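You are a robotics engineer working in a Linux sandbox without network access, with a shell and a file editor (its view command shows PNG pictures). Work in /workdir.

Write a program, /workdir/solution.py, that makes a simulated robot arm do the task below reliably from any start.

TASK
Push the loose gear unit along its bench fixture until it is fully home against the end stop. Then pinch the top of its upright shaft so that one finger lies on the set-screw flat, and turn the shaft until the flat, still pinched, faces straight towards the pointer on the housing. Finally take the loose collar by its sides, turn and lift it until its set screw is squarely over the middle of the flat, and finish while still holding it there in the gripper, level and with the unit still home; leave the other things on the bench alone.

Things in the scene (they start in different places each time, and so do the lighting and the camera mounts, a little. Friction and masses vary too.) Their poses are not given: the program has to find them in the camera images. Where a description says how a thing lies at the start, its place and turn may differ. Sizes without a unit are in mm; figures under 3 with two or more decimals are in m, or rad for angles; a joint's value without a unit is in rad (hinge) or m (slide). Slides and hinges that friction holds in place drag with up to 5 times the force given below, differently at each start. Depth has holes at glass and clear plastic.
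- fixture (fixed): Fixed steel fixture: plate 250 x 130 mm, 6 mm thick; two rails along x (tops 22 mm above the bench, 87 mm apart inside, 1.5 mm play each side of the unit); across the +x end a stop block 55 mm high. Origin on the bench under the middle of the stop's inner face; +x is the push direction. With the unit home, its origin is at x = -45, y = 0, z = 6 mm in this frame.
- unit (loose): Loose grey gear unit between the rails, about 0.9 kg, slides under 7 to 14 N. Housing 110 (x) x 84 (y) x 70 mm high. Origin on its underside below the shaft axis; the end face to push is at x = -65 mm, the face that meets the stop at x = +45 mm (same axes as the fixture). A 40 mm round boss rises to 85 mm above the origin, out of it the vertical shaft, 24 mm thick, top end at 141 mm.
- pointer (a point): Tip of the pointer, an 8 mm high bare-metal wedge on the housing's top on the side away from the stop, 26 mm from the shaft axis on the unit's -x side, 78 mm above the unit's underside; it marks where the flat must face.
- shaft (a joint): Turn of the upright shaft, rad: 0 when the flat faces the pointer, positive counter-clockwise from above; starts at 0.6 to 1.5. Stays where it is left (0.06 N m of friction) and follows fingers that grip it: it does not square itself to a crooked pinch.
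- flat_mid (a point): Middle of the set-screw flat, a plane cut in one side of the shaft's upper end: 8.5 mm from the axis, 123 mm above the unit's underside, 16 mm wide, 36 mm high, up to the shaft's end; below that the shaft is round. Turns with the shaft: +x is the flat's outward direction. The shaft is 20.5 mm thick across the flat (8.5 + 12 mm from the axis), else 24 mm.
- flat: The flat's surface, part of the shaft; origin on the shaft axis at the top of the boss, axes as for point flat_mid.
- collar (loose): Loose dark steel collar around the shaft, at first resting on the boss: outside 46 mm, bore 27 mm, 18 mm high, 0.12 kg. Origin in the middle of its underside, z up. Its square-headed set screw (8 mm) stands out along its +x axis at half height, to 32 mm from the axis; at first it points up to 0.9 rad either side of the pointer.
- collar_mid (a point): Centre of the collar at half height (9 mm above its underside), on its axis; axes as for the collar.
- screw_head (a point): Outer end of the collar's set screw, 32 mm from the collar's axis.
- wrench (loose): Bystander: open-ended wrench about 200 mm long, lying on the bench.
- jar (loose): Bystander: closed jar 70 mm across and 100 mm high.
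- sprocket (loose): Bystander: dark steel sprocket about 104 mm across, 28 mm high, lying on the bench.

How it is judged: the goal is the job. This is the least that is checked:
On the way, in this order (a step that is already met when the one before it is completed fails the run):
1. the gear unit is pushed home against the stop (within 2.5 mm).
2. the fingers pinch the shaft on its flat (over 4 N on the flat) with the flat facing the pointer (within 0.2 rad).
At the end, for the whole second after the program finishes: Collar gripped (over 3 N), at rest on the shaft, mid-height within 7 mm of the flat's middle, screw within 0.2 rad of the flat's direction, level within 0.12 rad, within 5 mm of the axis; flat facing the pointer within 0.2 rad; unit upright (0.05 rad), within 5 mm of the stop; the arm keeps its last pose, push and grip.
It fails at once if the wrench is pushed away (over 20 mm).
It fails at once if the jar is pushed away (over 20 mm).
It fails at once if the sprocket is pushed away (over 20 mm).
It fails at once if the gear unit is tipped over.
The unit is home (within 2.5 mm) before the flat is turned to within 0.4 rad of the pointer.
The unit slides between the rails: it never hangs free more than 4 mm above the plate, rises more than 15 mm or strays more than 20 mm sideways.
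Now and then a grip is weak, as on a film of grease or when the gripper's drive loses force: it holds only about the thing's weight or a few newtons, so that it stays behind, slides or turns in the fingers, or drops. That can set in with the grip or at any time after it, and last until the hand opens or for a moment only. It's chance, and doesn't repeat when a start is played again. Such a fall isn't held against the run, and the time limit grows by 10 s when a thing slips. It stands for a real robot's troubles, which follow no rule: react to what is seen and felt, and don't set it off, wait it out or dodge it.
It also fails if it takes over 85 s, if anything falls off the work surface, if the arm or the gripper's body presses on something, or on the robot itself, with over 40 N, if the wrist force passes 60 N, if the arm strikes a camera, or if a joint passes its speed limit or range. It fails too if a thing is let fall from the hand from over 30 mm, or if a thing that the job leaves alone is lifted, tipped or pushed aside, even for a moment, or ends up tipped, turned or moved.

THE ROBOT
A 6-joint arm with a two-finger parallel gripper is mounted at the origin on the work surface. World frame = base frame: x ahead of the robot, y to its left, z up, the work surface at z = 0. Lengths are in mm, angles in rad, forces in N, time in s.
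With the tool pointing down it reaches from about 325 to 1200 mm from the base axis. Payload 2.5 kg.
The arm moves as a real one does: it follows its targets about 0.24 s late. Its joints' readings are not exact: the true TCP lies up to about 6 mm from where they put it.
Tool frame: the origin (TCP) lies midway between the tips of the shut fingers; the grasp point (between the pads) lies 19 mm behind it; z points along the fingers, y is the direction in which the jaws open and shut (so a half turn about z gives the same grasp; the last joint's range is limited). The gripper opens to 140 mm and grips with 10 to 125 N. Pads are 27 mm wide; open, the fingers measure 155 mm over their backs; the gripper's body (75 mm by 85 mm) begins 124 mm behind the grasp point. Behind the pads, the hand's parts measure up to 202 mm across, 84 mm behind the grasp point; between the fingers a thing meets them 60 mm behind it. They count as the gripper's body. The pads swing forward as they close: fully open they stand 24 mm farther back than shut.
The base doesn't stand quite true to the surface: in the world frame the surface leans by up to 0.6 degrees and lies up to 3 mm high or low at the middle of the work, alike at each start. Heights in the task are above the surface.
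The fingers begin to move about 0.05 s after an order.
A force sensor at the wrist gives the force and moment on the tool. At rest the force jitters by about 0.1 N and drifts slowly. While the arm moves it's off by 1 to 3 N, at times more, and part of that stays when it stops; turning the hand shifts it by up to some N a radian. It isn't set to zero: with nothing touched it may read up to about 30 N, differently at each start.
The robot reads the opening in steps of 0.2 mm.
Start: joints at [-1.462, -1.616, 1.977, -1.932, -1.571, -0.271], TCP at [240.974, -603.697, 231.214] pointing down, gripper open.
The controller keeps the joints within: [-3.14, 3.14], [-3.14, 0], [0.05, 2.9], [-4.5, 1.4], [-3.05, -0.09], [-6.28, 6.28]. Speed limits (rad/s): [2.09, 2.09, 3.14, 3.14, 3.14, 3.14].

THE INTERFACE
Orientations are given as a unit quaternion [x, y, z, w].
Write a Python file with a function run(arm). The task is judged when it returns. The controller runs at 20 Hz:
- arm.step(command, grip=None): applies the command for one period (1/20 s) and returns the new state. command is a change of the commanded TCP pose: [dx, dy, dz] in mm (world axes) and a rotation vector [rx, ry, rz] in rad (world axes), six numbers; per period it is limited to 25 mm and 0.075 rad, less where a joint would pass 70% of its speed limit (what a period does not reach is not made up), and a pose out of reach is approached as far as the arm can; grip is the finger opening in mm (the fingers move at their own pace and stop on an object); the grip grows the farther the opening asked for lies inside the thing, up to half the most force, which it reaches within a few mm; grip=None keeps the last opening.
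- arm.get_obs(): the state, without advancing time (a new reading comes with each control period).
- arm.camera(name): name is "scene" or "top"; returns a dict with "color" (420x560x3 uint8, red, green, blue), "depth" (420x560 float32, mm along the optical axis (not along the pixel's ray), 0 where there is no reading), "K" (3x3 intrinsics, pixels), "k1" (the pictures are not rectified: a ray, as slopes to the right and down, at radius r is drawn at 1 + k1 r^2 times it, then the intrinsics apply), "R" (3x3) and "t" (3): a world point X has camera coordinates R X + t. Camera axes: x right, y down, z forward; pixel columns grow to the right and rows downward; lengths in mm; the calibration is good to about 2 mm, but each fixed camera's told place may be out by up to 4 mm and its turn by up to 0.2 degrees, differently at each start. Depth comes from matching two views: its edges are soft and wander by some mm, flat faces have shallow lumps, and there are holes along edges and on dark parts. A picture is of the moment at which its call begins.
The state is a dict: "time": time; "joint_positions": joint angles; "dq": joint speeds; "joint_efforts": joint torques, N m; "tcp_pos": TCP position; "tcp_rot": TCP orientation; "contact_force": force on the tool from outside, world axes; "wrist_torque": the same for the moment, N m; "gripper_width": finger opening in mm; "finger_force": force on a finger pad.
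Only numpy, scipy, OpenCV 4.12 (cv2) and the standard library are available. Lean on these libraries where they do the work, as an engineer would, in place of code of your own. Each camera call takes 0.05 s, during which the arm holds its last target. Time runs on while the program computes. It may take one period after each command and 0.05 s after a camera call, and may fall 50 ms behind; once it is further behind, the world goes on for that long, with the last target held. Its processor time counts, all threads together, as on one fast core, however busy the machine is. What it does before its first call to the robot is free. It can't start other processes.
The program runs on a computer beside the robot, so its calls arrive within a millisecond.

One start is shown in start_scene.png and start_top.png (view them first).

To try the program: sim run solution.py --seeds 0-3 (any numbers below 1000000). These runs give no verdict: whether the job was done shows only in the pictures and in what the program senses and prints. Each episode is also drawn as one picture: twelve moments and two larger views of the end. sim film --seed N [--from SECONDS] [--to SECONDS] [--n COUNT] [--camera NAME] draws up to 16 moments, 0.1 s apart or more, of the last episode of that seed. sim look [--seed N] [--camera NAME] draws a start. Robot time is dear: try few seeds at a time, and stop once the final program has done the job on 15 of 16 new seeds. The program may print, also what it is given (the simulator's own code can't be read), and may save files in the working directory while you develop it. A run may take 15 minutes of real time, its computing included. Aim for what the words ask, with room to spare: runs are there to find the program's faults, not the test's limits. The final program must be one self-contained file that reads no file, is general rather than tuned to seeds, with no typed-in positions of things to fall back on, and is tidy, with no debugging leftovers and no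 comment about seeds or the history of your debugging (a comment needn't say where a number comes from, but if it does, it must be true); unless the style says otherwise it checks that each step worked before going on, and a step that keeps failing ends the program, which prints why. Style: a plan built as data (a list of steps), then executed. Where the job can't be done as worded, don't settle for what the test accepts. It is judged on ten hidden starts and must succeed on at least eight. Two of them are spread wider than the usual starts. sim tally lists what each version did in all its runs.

View /workdir/start_scene.png

View /workdir/start_top.png

```bash
cd /workdir; ls -la; sim --help; sim run --help; nproc; python3 -c "import matplotlib; print(1)"
```

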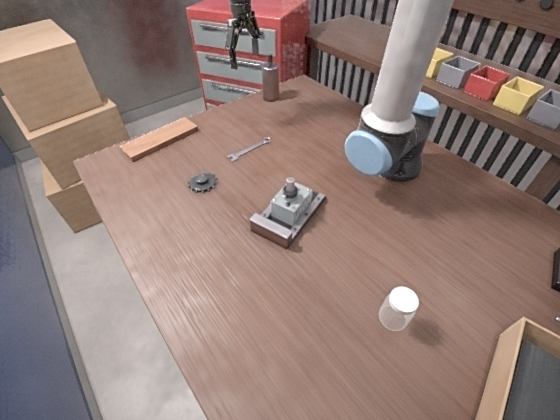

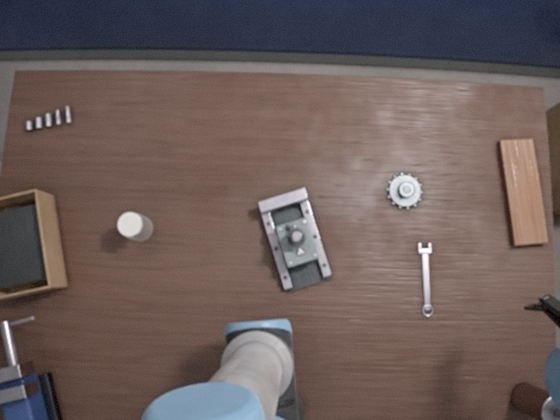

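```text
total 632
drwxr-xr-x  3 agent agent   4096 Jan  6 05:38 .
drwxr-xr-x 23 root  root    4096 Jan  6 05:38 ..
drwxr-xr-x  2 agent agent   4096 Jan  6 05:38 pics
-rw-r--r--  1 agent agent 329414 Jan  1  1970 start_scene.png
-rw-r--r--  1 agent agent 300282 Jan  1  1970 start_top.png
usage: sim [-h] {run,look,film,tally} ...

positional arguments:
  {run,look,film,tally}

options:
  -h, --help            show this help message and exit
usage: sim run [-h] [--seeds SEEDS] [--film] program

positional arguments:
  program

options:
  -h, --help     show this help message and exit
  --seeds SEEDS
  --film
4
Traceback (most recent call last):
  File "<string>", line 1, in <module>
    import matplotlib; print(1)
    ^^^^^^^^^^^^^^^^^
ModuleNotFoundError: No module named 'matplotlib'
```

```bash
cd /workdir; mkdir -p data; cat > cap.py <<'E'
import numpy as np, pickle, time, os
def run(arm):
    o=arm.get_obs(); 
    d={'obs':o,'top':[arm.camera('top') for i in range(8)],'scene':[arm.camera('scene') for i in range(8)]}
    n='data/c_%d.pkl'%(abs(int(d['top'][0]['t'][0]*1e5))%10**8)
    pickle.dump(d,open(n,'wb')); print(n); print(o)
    for c in ('top','scene'):
        x=d[c][0]; print(x['K'],x['k1'],x['R'],-x['R'].T@x['t'])
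E
time sim run cap.py --seeds 0-3; ls data pics; sim look --help; sim film --help
```

```text
seed 0: ran (2.1 s)
  peaks (forces smoothed over 0.04 s; joint_speed as a share of its limit): {'wrist_N': 0.03, 'joint_speed': 0.0}
  printed:
    data/c_1393189.pkl
    {'time': 0.0, 'joint_positions': array([-1.46202838, -1.61631561,  1.97745433, -1.93188917, -1.57079955,
           -0.2710739 ]), 'dq': array([ 9.84127583e-04, -4.87218474e-04, -6.48494565e-04, -3.50723601e-04,
           -8.25855279e-04,  9.10549623e-05]), 'joint_efforts': array([ 4.21822384e-01, -4.04447106e+01, -4.45174890e+01, -4.24670761e+00,
            2.06814046e-02,  2.56446093e-03]), 'tcp_pos': array([ 240.9531156 , -603.66845975,  231.18654885]), 'tcp_rot': array([ 8.27880907e-01, -5.60903916e-01, -1.60811899e-05, -1.64379142e-05]), 'contact_force': array([  8.54534031,  16.41768685, -27.49921265]), 'wrist_torque': array([ 0.52661641, -0.02752491,  0.14843256]), 'finger_force': 0.0, 'gripper_width': 139.95}
    [[458.34306883   0.         281.5158234 ]
     [  0.         458.34306883 214.14351812]
     [  0.           0.           1.        ]] -0.10911900235333727 [[ 0.01241718 -0.99991452  0.00409462]
     [-0.98962987 -0.0128753  -0.14306275]
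     [ 0.14310325 -0.00227573 -0.98970515]] [ 366.45364569   -4.28311472 1245.2483774 ]
    [[308.69500628   0.         280.85127761]
     [  0.         308.69500628 206.9403095 ]
     [  0.           0.           1.        ]] -0.04647411444142795 [[-0.7457399   0.66618447  0.00838156]
     [ 0.50243195  0.57060495 -0.64959382]
     [-0.43753187 -0.48021687 -0.76023524]] [904.76263733 405.27609247 752.20394354]
seed 1: ran (2.1 s)
  peaks (forces smoothed over 0.04 s; joint_speed as a share of its limit): {'wrist_N': 0.03, 'joint_speed': 0.0}
  printed:
    data/c_2824013.pkl
    {'time': 0.0, 'joint_positions': array([-1.46199398, -1.61628408,  1.97740635, -1.93192342, -1.57078983,
           -0.2709829 ]), 'dq': array([ 3.88425715e-04, -6.72902030e-05, -5.21441626e-04, -2.80546271e-05,
            8.31797073e-04,  8.42693918e-04]), 'joint_efforts': array([ 4.23162797e-01, -4.04528161e+01, -4.45144297e+01, -4.24578965e+00,
            2.75118493e-02,  5.84810542e-03]), 'tcp_pos': array([ 240.98180748, -603.70044577,  231.20229826]), 'tcp_rot': array([ 8.27865035e-01, -5.60927343e-01,  4.03388846e-06, -2.66768742e-07]), 'contact_force': array([  2.44308145, -15.65606388,  -7.09116809]), 'wrist_torque': array([0.04734944, 0.0059236 , 0.02061508]), 'finger_force': 0.0, 'gripper_width': 139.95}
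    [[458.34306883   0.         281.5158234 ]
     [  0.         458.34306883 214.14351812]
     [  0.           0.           1.        ]] -0.10911900235333727 [[ 0.01432568 -0.99940543  0.03136168]
     [-0.98893472 -0.0187934  -0.14715616]
     [ 0.14765806 -0.02890654 -0.98861596]] [ 368.16256175   15.5753941  1228.63578147]
    [[308.69500628   0.         280.85127761]
     [  0.         308.69500628 206.9403095 ]
     [  0.           0.           1.        ]] -0.04647411444142795 [[-0.78175672  0.62348827 -0.01089961]
     [ 0.48555908  0.59766196 -0.63799103]
     [-0.39126565 -0.50404618 -0.76996665]] [888.06607528 425.44893489 754.60656385]
seed 2: ran (2.1 s)
  peaks (forces smoothed over 0.04 s; joint_speed as a share of its limit): {'wrist_N': 0.03, 'joint_speed': 0.0}
  printed:
    data/c_1947984.pkl
    {'time': 0.0, 'joint_positions': array([-1.46194767, -1.6162829 ,  1.97742847, -1.93189238, -1.57082726,
           -0.2709553 ]), 'dq': array([ 0.000281  , -0.00060513,  0.00076197,  0.0003186 ,  0.00041439,
           -0.00054236]), 'joint_efforts': array([ 4.21844590e-01, -4.04582646e+01, -4.45177305e+01, -4.24683083e+00,
            2.12422757e-02, -4.36053648e-03]), 'tcp_pos': array([ 240.99379243, -603.66732381,  231.1833617 ]), 'tcp_rot': array([ 8.27870281e-01, -5.60919599e-01, -2.78224425e-05, -8.85345607e-06]), 'contact_force': array([ -0.63897074,  -5.96214953, -23.60030627]), 'wrist_torque': array([ 0.15023367, -0.35074306,  0.08622598]), 'finger_force': 0.0, 'gripper_width': 139.95}
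    [[458.34306883   0.         281.5158234 ]
     [  0.         458.34306883 214.14351812]
     [  0.           0.           1.        ]] -0.10911900235333727 [[ 0.00243026 -0.99964683 -0.02646319]
     [-0.99003704  0.00132046 -0.14080096]
     [ 0.14078617  0.02654172 -0.98968419]] [ 364.22130967  -12.130293   1227.78141577]
    [[308.69500628   0.         280.85127761]
     [  0.         308.69500628 206.9403095 ]
     [  0.           0.           1.        ]] -0.04647411444142795 [[-0.79175096  0.61062821  0.01623606]
     [ 0.45553079  0.6079401  -0.65030803]
     [-0.40696698 -0.50748598 -0.75949711]] [877.89886292 429.88970295 748.82129547]
seed 3: ran (2.1 s)
  peaks (forces smoothed over 0.04 s; joint_speed as a share of its limit): {'wrist_N': 0.03, 'joint_speed': 0.0}
  printed:
    data/c_1892647.pkl
    {'time': 0.0, 'joint_positions': array([-1.46198104, -1.61628909,  1.97739411, -1.93189629, -1.57074353,
           -0.27100103]), 'dq': array([ 0.00013914,  0.00021126,  0.00030844,  0.00049008, -0.00027775,
           -0.00034007]), 'joint_efforts': array([ 4.16671142e-01, -4.04674188e+01, -4.45191231e+01, -4.23989615e+00,
            2.41591115e-02, -7.94435791e-04]), 'tcp_pos': array([ 241.00586747, -603.6923829 ,  231.21018701]), 'tcp_rot': array([ 8.27873748e-01, -5.60914483e-01,  1.84788874e-05, -1.90223904e-05]), 'contact_force': array([ 7.7506391 , -0.01275437,  0.75977092]), 'wrist_torque': array([-0.01538415, -0.0990986 ,  0.06938509]), 'finger_force': 0.0, 'gripper_width': 139.95}
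    [[458.34306883   0.         281.5158234 ]
     [  0.         458.34306883 214.14351812]
     [  0.           0.           1.        ]] -0.10911900235333727 [[ 0.01475969 -0.99988906 -0.00200329]
     [-0.99463193 -0.01447682 -0.10245849]
     [ 0.10241813  0.00350479 -0.99473526]] [ 393.60826104  -15.64463251 1260.90743692]
    [[308.69500628   0.         280.85127761]
     [  0.         308.69500628 206.9403095 ]
     [  0.           0.           1.        ]] -0.04647411444142795 [[-7.86385540e-01  6.17735574e-01  7.37200197e-04]
     [ 4.57335657e-01  5.82995733e-01 -6.71535608e-01]
     [-4.15261219e-01 -5.27748743e-01 -7.40971919e-01]] [894.25890367 429.22971605 749.23766145]
4 run
data:
c_1393189.pkl
c_1892647.pkl
c_1947984.pkl
c_2824013.pkl

pics:
usage: sim look [-h] [--seed SEED] [--camera CAMERA]

options:
  -h, --help       show this help message and exit
  --seed SEED
  --camera CAMERA
usage: sim film [-h] [--seed SEED] [--from START] [--to STOP] [--n N]
                [--camera CAMERA]

options:
  -h, --help       show this help message and exit
  --seed SEED
  --from START
  --to STOP
  --n N
  --camera CAMERA

real	0m8.112s
user	0m0.024s
sys	0m0.007s
```

```bash
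cd /workdir; mv data/c_1393189.pkl data/s0.pkl; mv data/c_2824013.pkl data/s1.pkl; mv data/c_1947984.pkl data/s2.pkl; mv data/c_1892647.pkl data/s3.pkl
cat > u.py <<'E'
import numpy as np, cv2, pickle
def cloud(c,D):
    K=c['K'];v,u=np.mgrid[:420,:560]; xd=(u-K[0,2])/K[0,0]; yd=(v-K[1,2])/K[1,1]
    x,y=xd,yd
    for i in range(8):
        s=1+c['k1']*(x*x+y*y); x,y=xd/s,yd/s
    P=np.stack([x*D,y*D,D],-1); return (P-c['t'])@c['R']
def proj(c,X):
    P=X@c['R'].T+c['t']; x=P[...,:2]/P[...,2:]; x=x*(1+c['k1']*(x*x).sum(-1,keepdims=True))
    K=c['K']; return x*[K[0,0],K[1,1]]+K[:2,2]
def avg(fr):
    D=np.stack([f['depth'] for f in fr]); n=(D>0).sum(0); return np.mean([f['color'] for f in fr],0).astype(np.float32), D.sum(0)/np.maximum(n,1)
E
cat > v.py <<'E'
from u import *
rows=[]
for s in range(4):
    d=pickle.load(open(f'data/s{s}.pkl','rb'))
    C,D=avg(d['top']); P=cloud(d['top'][0],D)
    m=(D>0)&(P[...,2]>60)&(P[...,2]<85)&(P[...,0]>330)&(abs(P[...,1])<250)&(P[...,0]<800)
    c=np.median(P[m],0); print(c)
    row=[]
    for n in('top','scene'):
        C,D=avg(d[n]); P=cloud(d[n][0],D); u,v=proj(d[n][0],c).astype(int); r=36
        print(np.std([f['color'][v,u].astype(float) for f in d[n]],0),np.std([f['depth'][v+40,u+40] for f in d[n]]))
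        sl=np.s_[v-r:v+r,u-r:u+r]
        row.append(cv2.resize(C[sl][...,::-1].astype(np.uint8),None,fx=6,fy=6,interpolation=cv2.INTER_CUBIC))
        z=cv2.applyColorMap(np.clip(P[sl][...,2]*1.6+10,0,255).astype(np.uint8),cv2.COLORMAP_TURBO); z[D[sl]==0]=0
        row.append(cv2.resize(z,None,fx=6,fy=6,interpolation=cv2.INTER_NEAREST))
    rows.append(np.hstack(row))
cv2.imwrite('a.png',np.vstack(rows))
E
python3 v.py
```

View /workdir/a.png

```text
[657.1347504  -13.04054778  68.94144336]
[1.19895788 1.1110243  1.41421356] 1.7726616
[0.99215674 1.08972474 1.11803399] 1.5966572
[440.4285389  186.58211294  76.63628248]
[1.53602572 1.53602572 1.53602572] 3.1015759
[2.44629822 2.44948974 2.44948974] 1.9973394
[ 462.69979531 -115.84009889   74.7996771 ]
[2.2220486  2.16506351 2.1469455 ] 2.6082947
[1.58113883 1.58113883 1.58113883] 2.0197604
[531.1772598  -25.71291266  79.50622189]
[0.99215674 0.8291562  0.96824584] 1.1578037
[2.08791164 1.85404962 2.        ] 1.6702329
```

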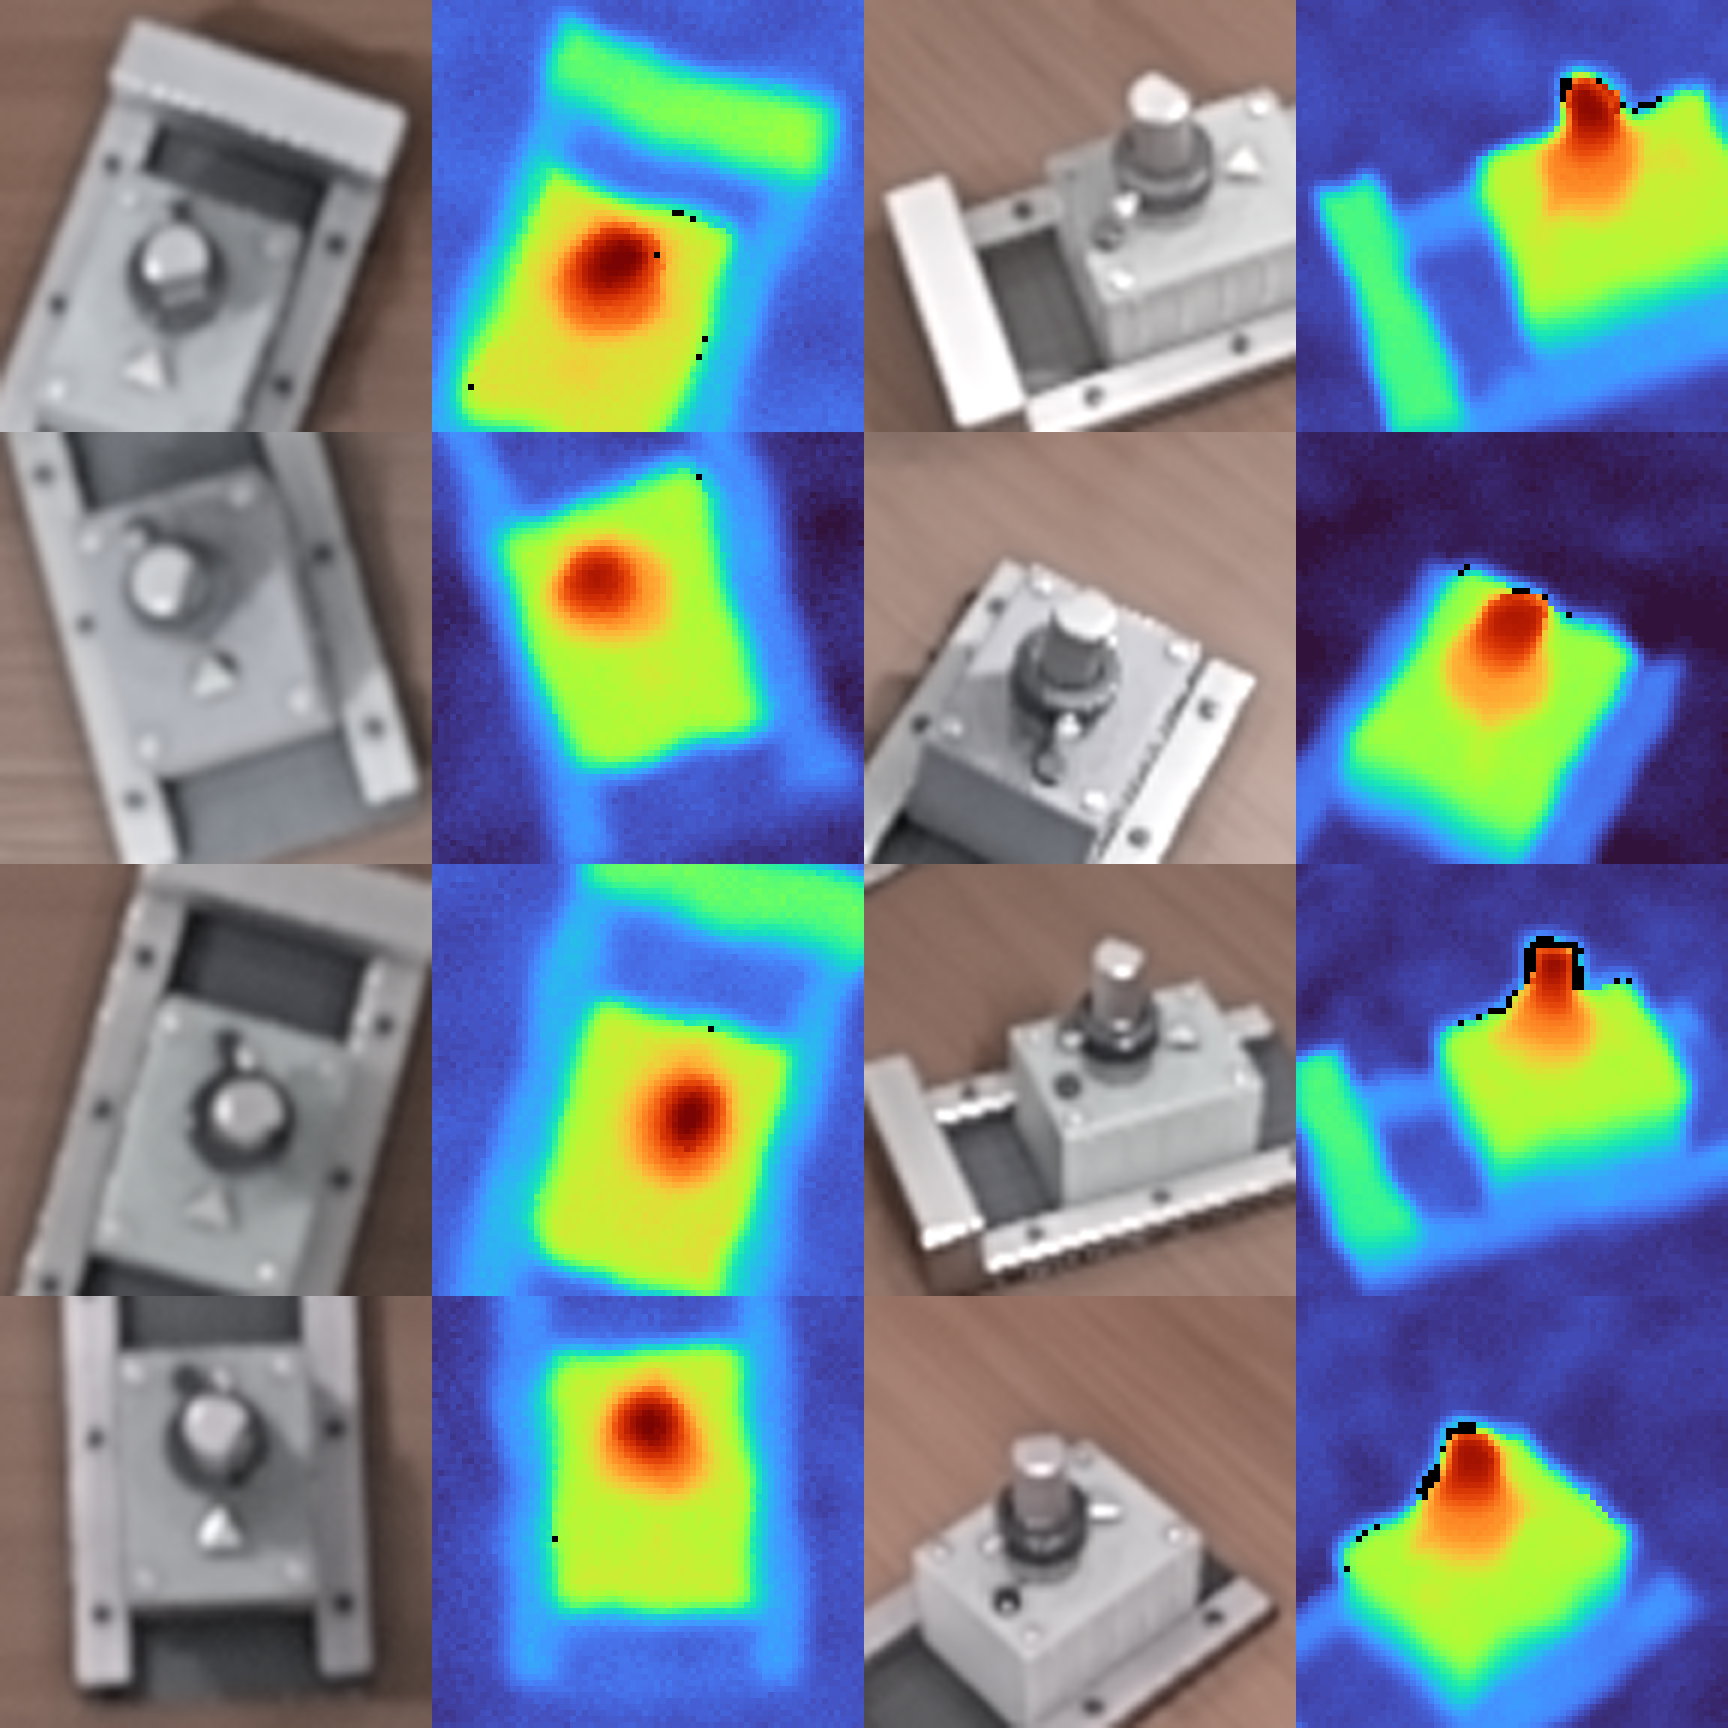

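```bash
cd /workdir; cat > cap.py <<'E'
import numpy as np, pickle
def run(arm):
    o=arm.get_obs(); 
    d={'obs':o,'top':[arm.camera('top') for i in range(6)],'scene':[arm.camera('scene') for i in range(6)]}
    n='data/c_%d.pkl'%(abs(int(d['top'][0]['t'][0]*1e5))%10**8)
    pickle.dump(d,open(n,'wb')); print(n)
E
sim run cap.py --seeds 4-15 | awk '/^seed/{s=$2+0} /data\/c_/{system("mv "$1" data/s"s".pkl")}'; ls data
cat > v.py <<'E'
from u import *
tiles=[]
for s in range(16):
    d=pickle.load(open(f'data/s{s}.pkl','rb'))
    C,D=avg(d['top']); P=cloud(d['top'][0],D)
    m=(D>0)&(P[...,2]>125)&(P[...,2]<160)&(P[...,0]>330)&(abs(P[...,1])<300)&(P[...,0]<800)
    c=np.median(P[m],0); print(c); c[2]=105
    for n in('top','scene'):
        C,D=avg(d[n]); u,v=proj(d[n][0],c).astype(int); r=20
        sl=np.s_[v-r:v+r,u-r:u+r]
        tiles.append(cv2.resize(C[sl][...,::-1].astype(np.uint8),None,fx=6,fy=6,interpolation=cv2.INTER_CUBIC))
cv2.imwrite('a.png',np.vstack([np.hstack(tiles[i*8:i*8+8]) for i in range(4)]))
E
python3 v.py
```

View /workdir/a.png

```text
s0.pkl
s1.pkl
s10.pkl
s11.pkl
s12.pkl
s13.pkl
s14.pkl
s15.pkl
s2.pkl
s3.pkl
s4.pkl
s5.pkl
s6.pkl
s7.pkl
s8.pkl
s9.pkl
[619.9127907    3.2977733  140.19321115]
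[466.15470068 200.495236   134.01691003]
[ 444.7785142  -122.57135569  139.46079443]
[559.74334253 -24.42321893 138.33668761]
[555.45471702 -33.54042268 134.56162965]
[440.16416091 100.03189249 139.2334597 ]
[485.50340148 -46.18095231 138.43348559]
[581.05328757 127.55511221 136.47848316]
[580.99703461  94.52854806 137.51011768]
[621.42459503 -73.14284175 137.76022351]
[549.88636813  -7.98485453 134.36173802]
[595.36031147 -48.13311806 131.94232232]
[504.14178052  77.84538676 135.84677909]
[578.638346   170.62178178 134.16327544]
[ 503.77018764 -167.3845398   141.67875055]
[512.27231211 184.93198597 135.80750611]
```

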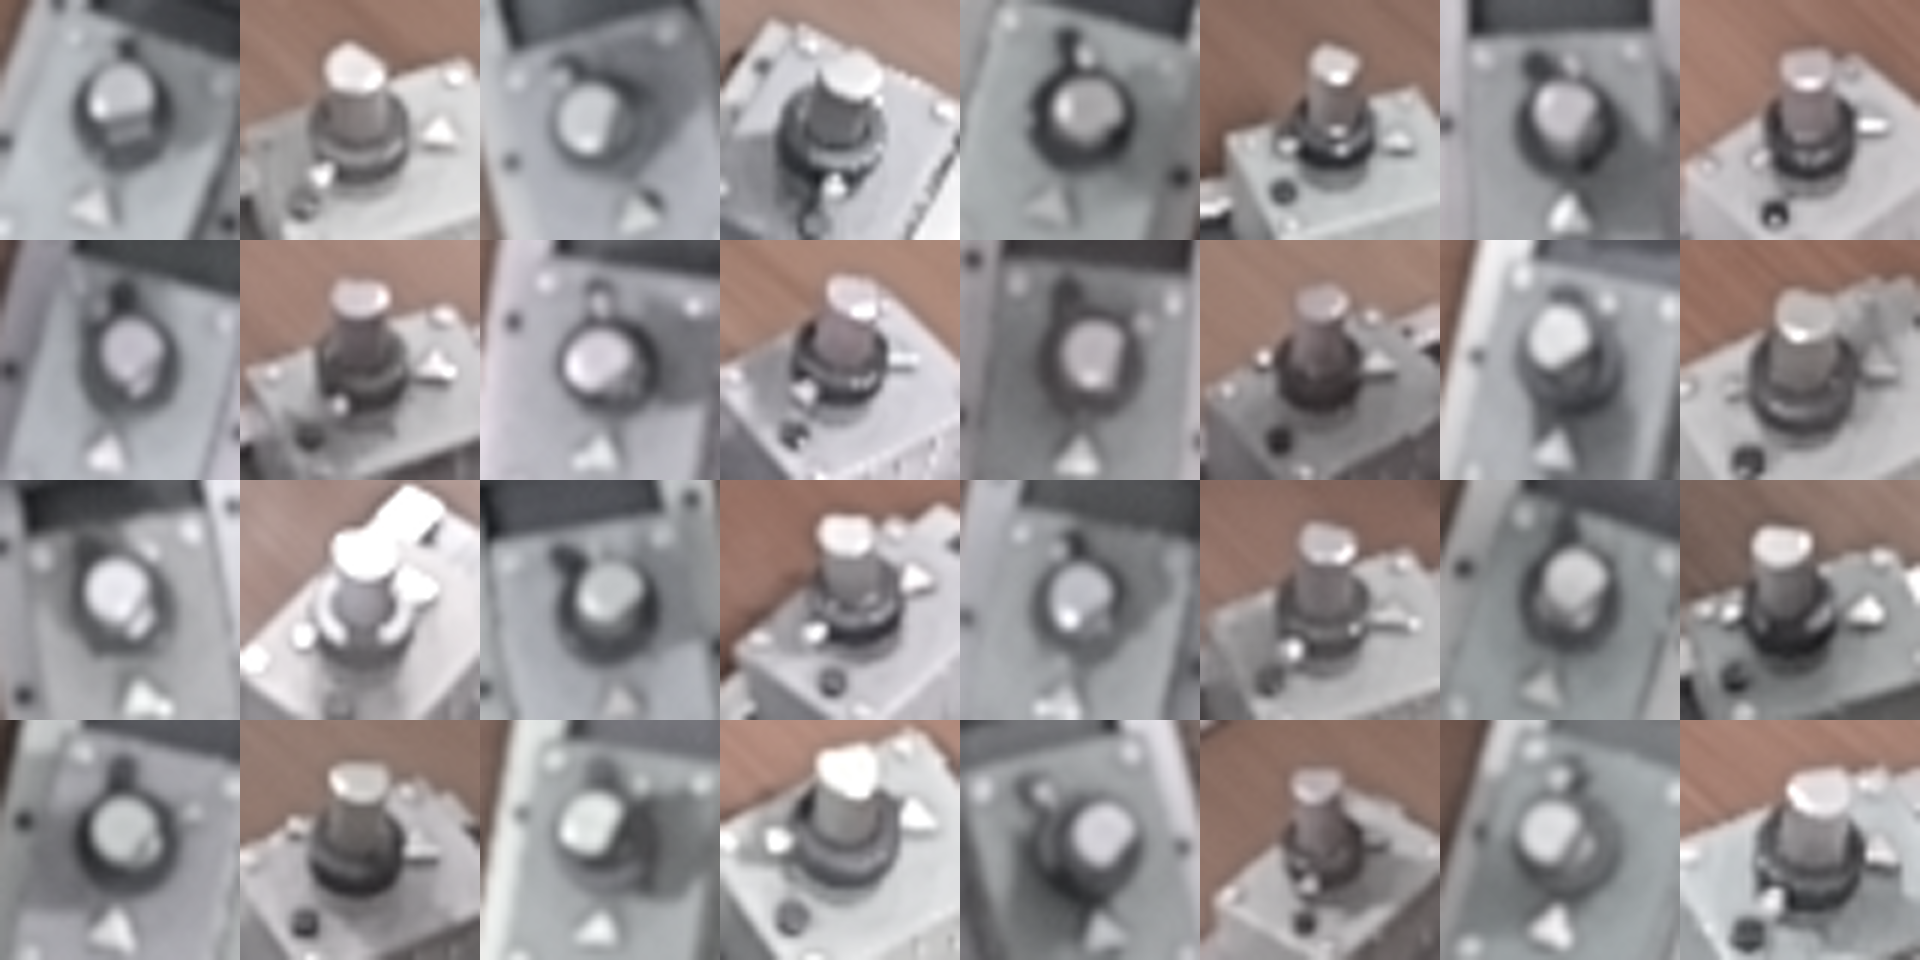

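```bash
cd /workdir; cat > vis.py <<'E'
import cv2
import numpy as np
from scipy import ndimage, optimize, special

PLATE_TOP, RAIL_TOP, STOP_TOP = 6.0, 22.0, 55.0
RAIL_INNER, FIXTURE_HALF_WIDTH, STOP_THICKNESS, RAIL_LENGTH = 43.5, 65.0, 30.0, 220.0
UNIT_BACK, UNIT_FRONT, UNIT_HALF_WIDTH = -65.0, 45.0, 42.0
HOUSING_TOP, BOSS_TOP, FLAT_MID, SHAFT_TOP = 76.0, 91.0, 129.0, 147.0
SHAFT_RADIUS, FLAT_OFFSET = 12.0, 8.5
COLLAR_RADIUS, COLLAR_HEIGHT = 23.0, 18.0

def heading(angle):
    return np.stack([np.cos(angle), np.sin(angle)], axis=-1)

def turned(points, angle):
    c, s = np.cos(angle), np.sin(angle)
    return np.asarray(points) @ np.array([[c, s], [-s, c]])

def at_height(xy, z):
    xy = np.asarray(xy, float)
    return np.concatenate([xy, np.broadcast_to(z, xy.shape[:-1])[..., None]], axis=-1)

def wrap(angle):
    return (angle + np.pi) % (2 * np.pi) - np.pi

class View:
    def __init__(self, frames):
        self.K, self.k1, self.R, self.t = (frames[0][k] for k in ("K", "k1", "R", "t"))
        self.eye = -self.R.T @ self.t
        self.color = sum(f["color"].astype(np.float32) for f in frames) / len(frames)
        self.grey = cv2.cvtColor(self.color, cv2.COLOR_RGB2GRAY)
        count = sum((f["depth"] > 0).astype(np.float32) for f in frames)
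        self.depth = sum(f["depth"] for f in frames) / np.maximum(count, 1)

    def project(self, points):
        cam = points @ self.R.T + self.t
        slope = cam[..., :2] / cam[..., 2:]
        slope = slope * (1 + self.k1 * np.sum(slope ** 2, axis=-1, keepdims=True))
        return slope * np.diag(self.K)[:2] + self.K[:2, 2]

    def sample(self, points):
        uv = self.project(points)
        return ndimage.map_coordinates(self.grey, [uv[..., 1], uv[..., 0]], order=1, mode="nearest")

    def cloud(self):
        v, u = np.nonzero(self.depth)
        pixels = np.stack([u, v], axis=-1).astype(np.float32)[:, None]
        slope = cv2.undistortPoints(pixels, self.K, np.array([self.k1, 0, 0, 0]))[:, 0]
        return (at_height(slope, 1.0) * self.depth[v, u, None] - self.t) @ self.R

def model_height(local, gap, blur=4.0):
    x, y = local[..., 0], np.abs(local[..., 1])
    def inside(d): return special.ndtr(d / blur)
    stop = UNIT_FRONT + gap
    plate = inside(x - stop + RAIL_LENGTH) * inside(stop + STOP_THICKNESS - x) * inside(FIXTURE_HALF_WIDTH - y)
    z = PLATE_TOP + (RAIL_TOP - PLATE_TOP) * inside(y - RAIL_INNER)
    z = plate * (z + (STOP_TOP - z) * inside(x - stop))
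    z += (HOUSING_TOP - z) * inside(x - UNIT_BACK) * inside(UNIT_FRONT - x) * inside(UNIT_HALF_WIDTH - y)
    z += (BOSS_TOP + COLLAR_HEIGHT - z) * inside(COLLAR_RADIUS - np.hypot(x, y))
    return z + (SHAFT_TOP - z) * inside(SHAFT_RADIUS - np.hypot(x, y))

def fit_depth(view):
    points = view.cloud()
    cell, origin, size = 4.0, np.array([200.0, -700.0]), (250, 350)
    index = np.round((points[:, :2] - origin) / cell).astype(int)
    keep = np.all((index >= 0) & (index < size), axis=1) & (points[:, 2] < 200)
    heights = np.zeros(size, np.float32)
    np.maximum.at(heights, tuple(index[keep].T), points[keep, 2].astype(np.float32))
    heights = cv2.morphologyEx(heights, cv2.MORPH_CLOSE, np.ones((3, 3)))
    half = 22
    grid = cell * np.moveaxis(np.mgrid[-half:half + 1, -half:half + 1], 0, -1)
    matches = []
    for yaw in np.arange(-np.pi, np.pi, 0.15):
        template = model_height(turned(grid, -yaw), 60.0).astype(np.float32)
        error, _, (col, row), _ = cv2.minMaxLoc(cv2.matchTemplate(heights, template, cv2.TM_SQDIFF))
        matches.append((error, yaw, row, col))
    _, yaw, row, col = min(matches)
    axis = origin + cell * (np.array([row, col]) + half)
    distance = np.linalg.norm(points[:, :2] - axis, axis=1)
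    bench = np.median(points[(distance > 110) & (distance < 220) & (points[:, 2] < 30), 2])
    points = view.eye + (points[(distance < 200) & (points[:,2]<200)][::2] - view.eye) * view.eye[2] / (view.eye[2] - bench)
    points = points[np.abs(turned(points[:, :2] - axis, -yaw)[:, 1]) < 95]
    def misfit(p):
        return model_height(turned(points[:, :2] - p[:2], -p[2]), p[3]) - points[:, 2]
    starts = [np.array([*axis, yaw + flip, gap]) for flip in (0, np.pi) for gap in range(0, 130, 12)]
    start = min(starts, key=lambda p: np.abs(misfit(p)).mean())
    fit = optimize.least_squares(misfit, start, loss="soft_l1", f_scale=4.0, x_scale=[1, 1, 0.01, 1], max_nfev=15)
    return fit.x, np.abs(fit.fun).mean()

def segment(a, b, z, n=20):
    a, b = np.array(a, float), np.array(b, float)
    normal = turned((b - a) / np.linalg.norm(b - a), np.pi / 2)
    return np.linspace(a, b, n), np.tile(normal, (n, 1)), np.full(n, z)

def edge_contrast(view, edges, origin, yaw, reach=1.5):
    xy, normal, z = (np.concatenate(part) for part in zip(*edges))
    a, b = (view.sample(at_height(origin + turned(xy + side * reach * normal, yaw), z)) for side in (1, -1))
    return a - b

def housing_edges():
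    b,f,w=UNIT_BACK,UNIT_FRONT,UNIT_HALF_WIDTH
    c=[(b,-w),(f,-w),(f,w),(b,w)]
    return [segment(c[i-1],c[i],HOUSING_TOP,30) for i in range(4)]
def circle(r,z,n=30,a0=0,a1=2*np.pi):
    h=heading(np.linspace(a0,a1,n,endpoint=False)); return r*h,h,np.full(n,z)
def refine(view, axis, yaw):
    edges=housing_edges()+[circle(SHAFT_RADIUS,SHAFT_TOP)]
    def cost(p): return -np.sqrt(np.abs(edge_contrast(view,edges,axis+p[:2],yaw+p[2]/60))+4).mean()
    start=min((np.array([x,y,0.]) for x in range(-12,13,2) for y in range(-12,13,2)),key=cost)
    p=optimize.minimize(cost,start,method='Nelder-Mead',options=dict(initial_simplex=start+np.vstack([np.zeros(3),np.eye(3)]),xatol=.05,fatol=1e-3))
    return axis+p.x[:2],yaw+p.x[2]/60,-p.fun
E
cat > v.py <<'E'
from vis import *
import pickle,time
np.set_printoptions(precision=3,suppress=True)
tiles=[]
for s in range(16):
    d=pickle.load(open(f'data/s{s}.pkl','rb'))
    t=time.process_time();V={n:View(d[n]) for n in('top','scene')}
    p,e=fit_depth(V['top']); print(s,p,round(e,1),round(time.process_time()-t,2),end=' ')
    for n,v in V.items():
        a,y,c=refine(v,p[:2],p[2]); print(a-p[:2],round(y-p[2],3),round(c,1),end=' ')
        g=np.moveaxis(np.mgrid[60:-60:-.5,60:-60:-.5],0,-1)
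        uv=v.project(at_height(a+turned(g,y),102.)).astype(np.float32)
        im=cv2.remap(v.color,uv[...,0],uv[...,1],cv2.INTER_CUBIC).clip(0,255).astype(np.uint8)[...,::-1].copy()
        for k in np.arange(0,6.28,np.pi/12): cv2.circle(im,(int(120+72*np.cos(k)),int(120+72*np.sin(k))),1,(0,0,255))
        cv2.circle(im,(120,120),1,(0,0,255))
        tiles.append(im)
    print()
cv2.imwrite('a.png',np.vstack([np.hstack(tiles[i*8:i*8+8]) for i in range(4)]))
E
python3 v.py
```

View /workdir/a.png

```text
0 [624.171   5.6     5.946  41.302] 4.1 0.46 [0.025 0.199] -0.001 5.3 [-0.473 -1.236] 0.013 5.9 
1 [465.017 201.73    0.324  64.119] 3.4 0.45 [-0.08  -1.568] -0.036 4.8 [ 6.527 -3.292] -0.008 5.9 
2 [ 446.331 -121.972   -0.284   52.084] 3.5 0.44 [0.571 3.742] -0.002 5.8 [-4.703  3.574] 0.013 5.2 
3 [559.533 -25.284   0.056  72.573] 3.7 0.42 [0.548 3.366] -0.002 5.5 [0.665 4.537] -0.003 5.0 
4 [557.113 -34.913  -0.307  49.979] 3.5 0.44 [-2.057 -1.641] 0.009 5.1 [-4.136 -2.255] 0.013 5.5 
5 [439.682  99.266  -0.158  72.668] 4.0 0.42 [-0.201  0.414] -0.005 5.6 [-0.594 -2.92 ] 0.002 5.6 
6 [489.064 -49.745   6.199  33.385] 2.9 0.44 [-2.701  2.364] -0.003 5.3 [-2.313 -0.646] 0.004 4.7 
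7 [582.571 127.913  -0.193  66.461] 3.7 0.4 [ 2.192 -1.174] 0.003 5.7 [2.077 0.914] 0.012 5.6 
8 [581.428  95.576   0.205  38.958] 3.5 0.41 [-0.34  -1.727] 0.007 5.1 [ 4.    -0.154] 0.004 5.3 
9 [618.366 -75.178   0.179  48.471] 3.8 0.38 [0.517 1.483] 0.005 5.4 [-4.715 -0.221] 0.018 5.9 
10 [548.39   -6.464  -0.237  54.931] 4.0 0.39 [-1.365 -0.02 ] -0.018 4.8 [2.01  0.446] -0.017 5.5 
11 [594.91  -49.436  -0.327  71.034] 3.8 0.4 [2.465 0.493] -0.011 4.8 [ 7.091 -4.033] 0.026 5.4 
12 [505.01   75.845  -0.208  61.038] 3.2 0.44 [-0.766  0.082] 0.009 5.5 [ 2.816 -3.721] -0.016 5.9 
13 [580.543 170.793  -0.197  74.208] 3.6 0.4 [-0.361 -0.162] 0.021 5.5 [-7.158 -4.969] 0.021 6.3 
14 [ 505.518 -171.478    0.265   51.002] 3.3 0.44 [-0.509  2.583] -0.001 5.7 [-1.038  2.992] -0.006 5.0 
15 [514.506 185.01   -0.324  51.514] 3.4 0.44 [-1.028  0.487] -0.001 4.9 [-1.323  0.855] 0.006 6.2
```

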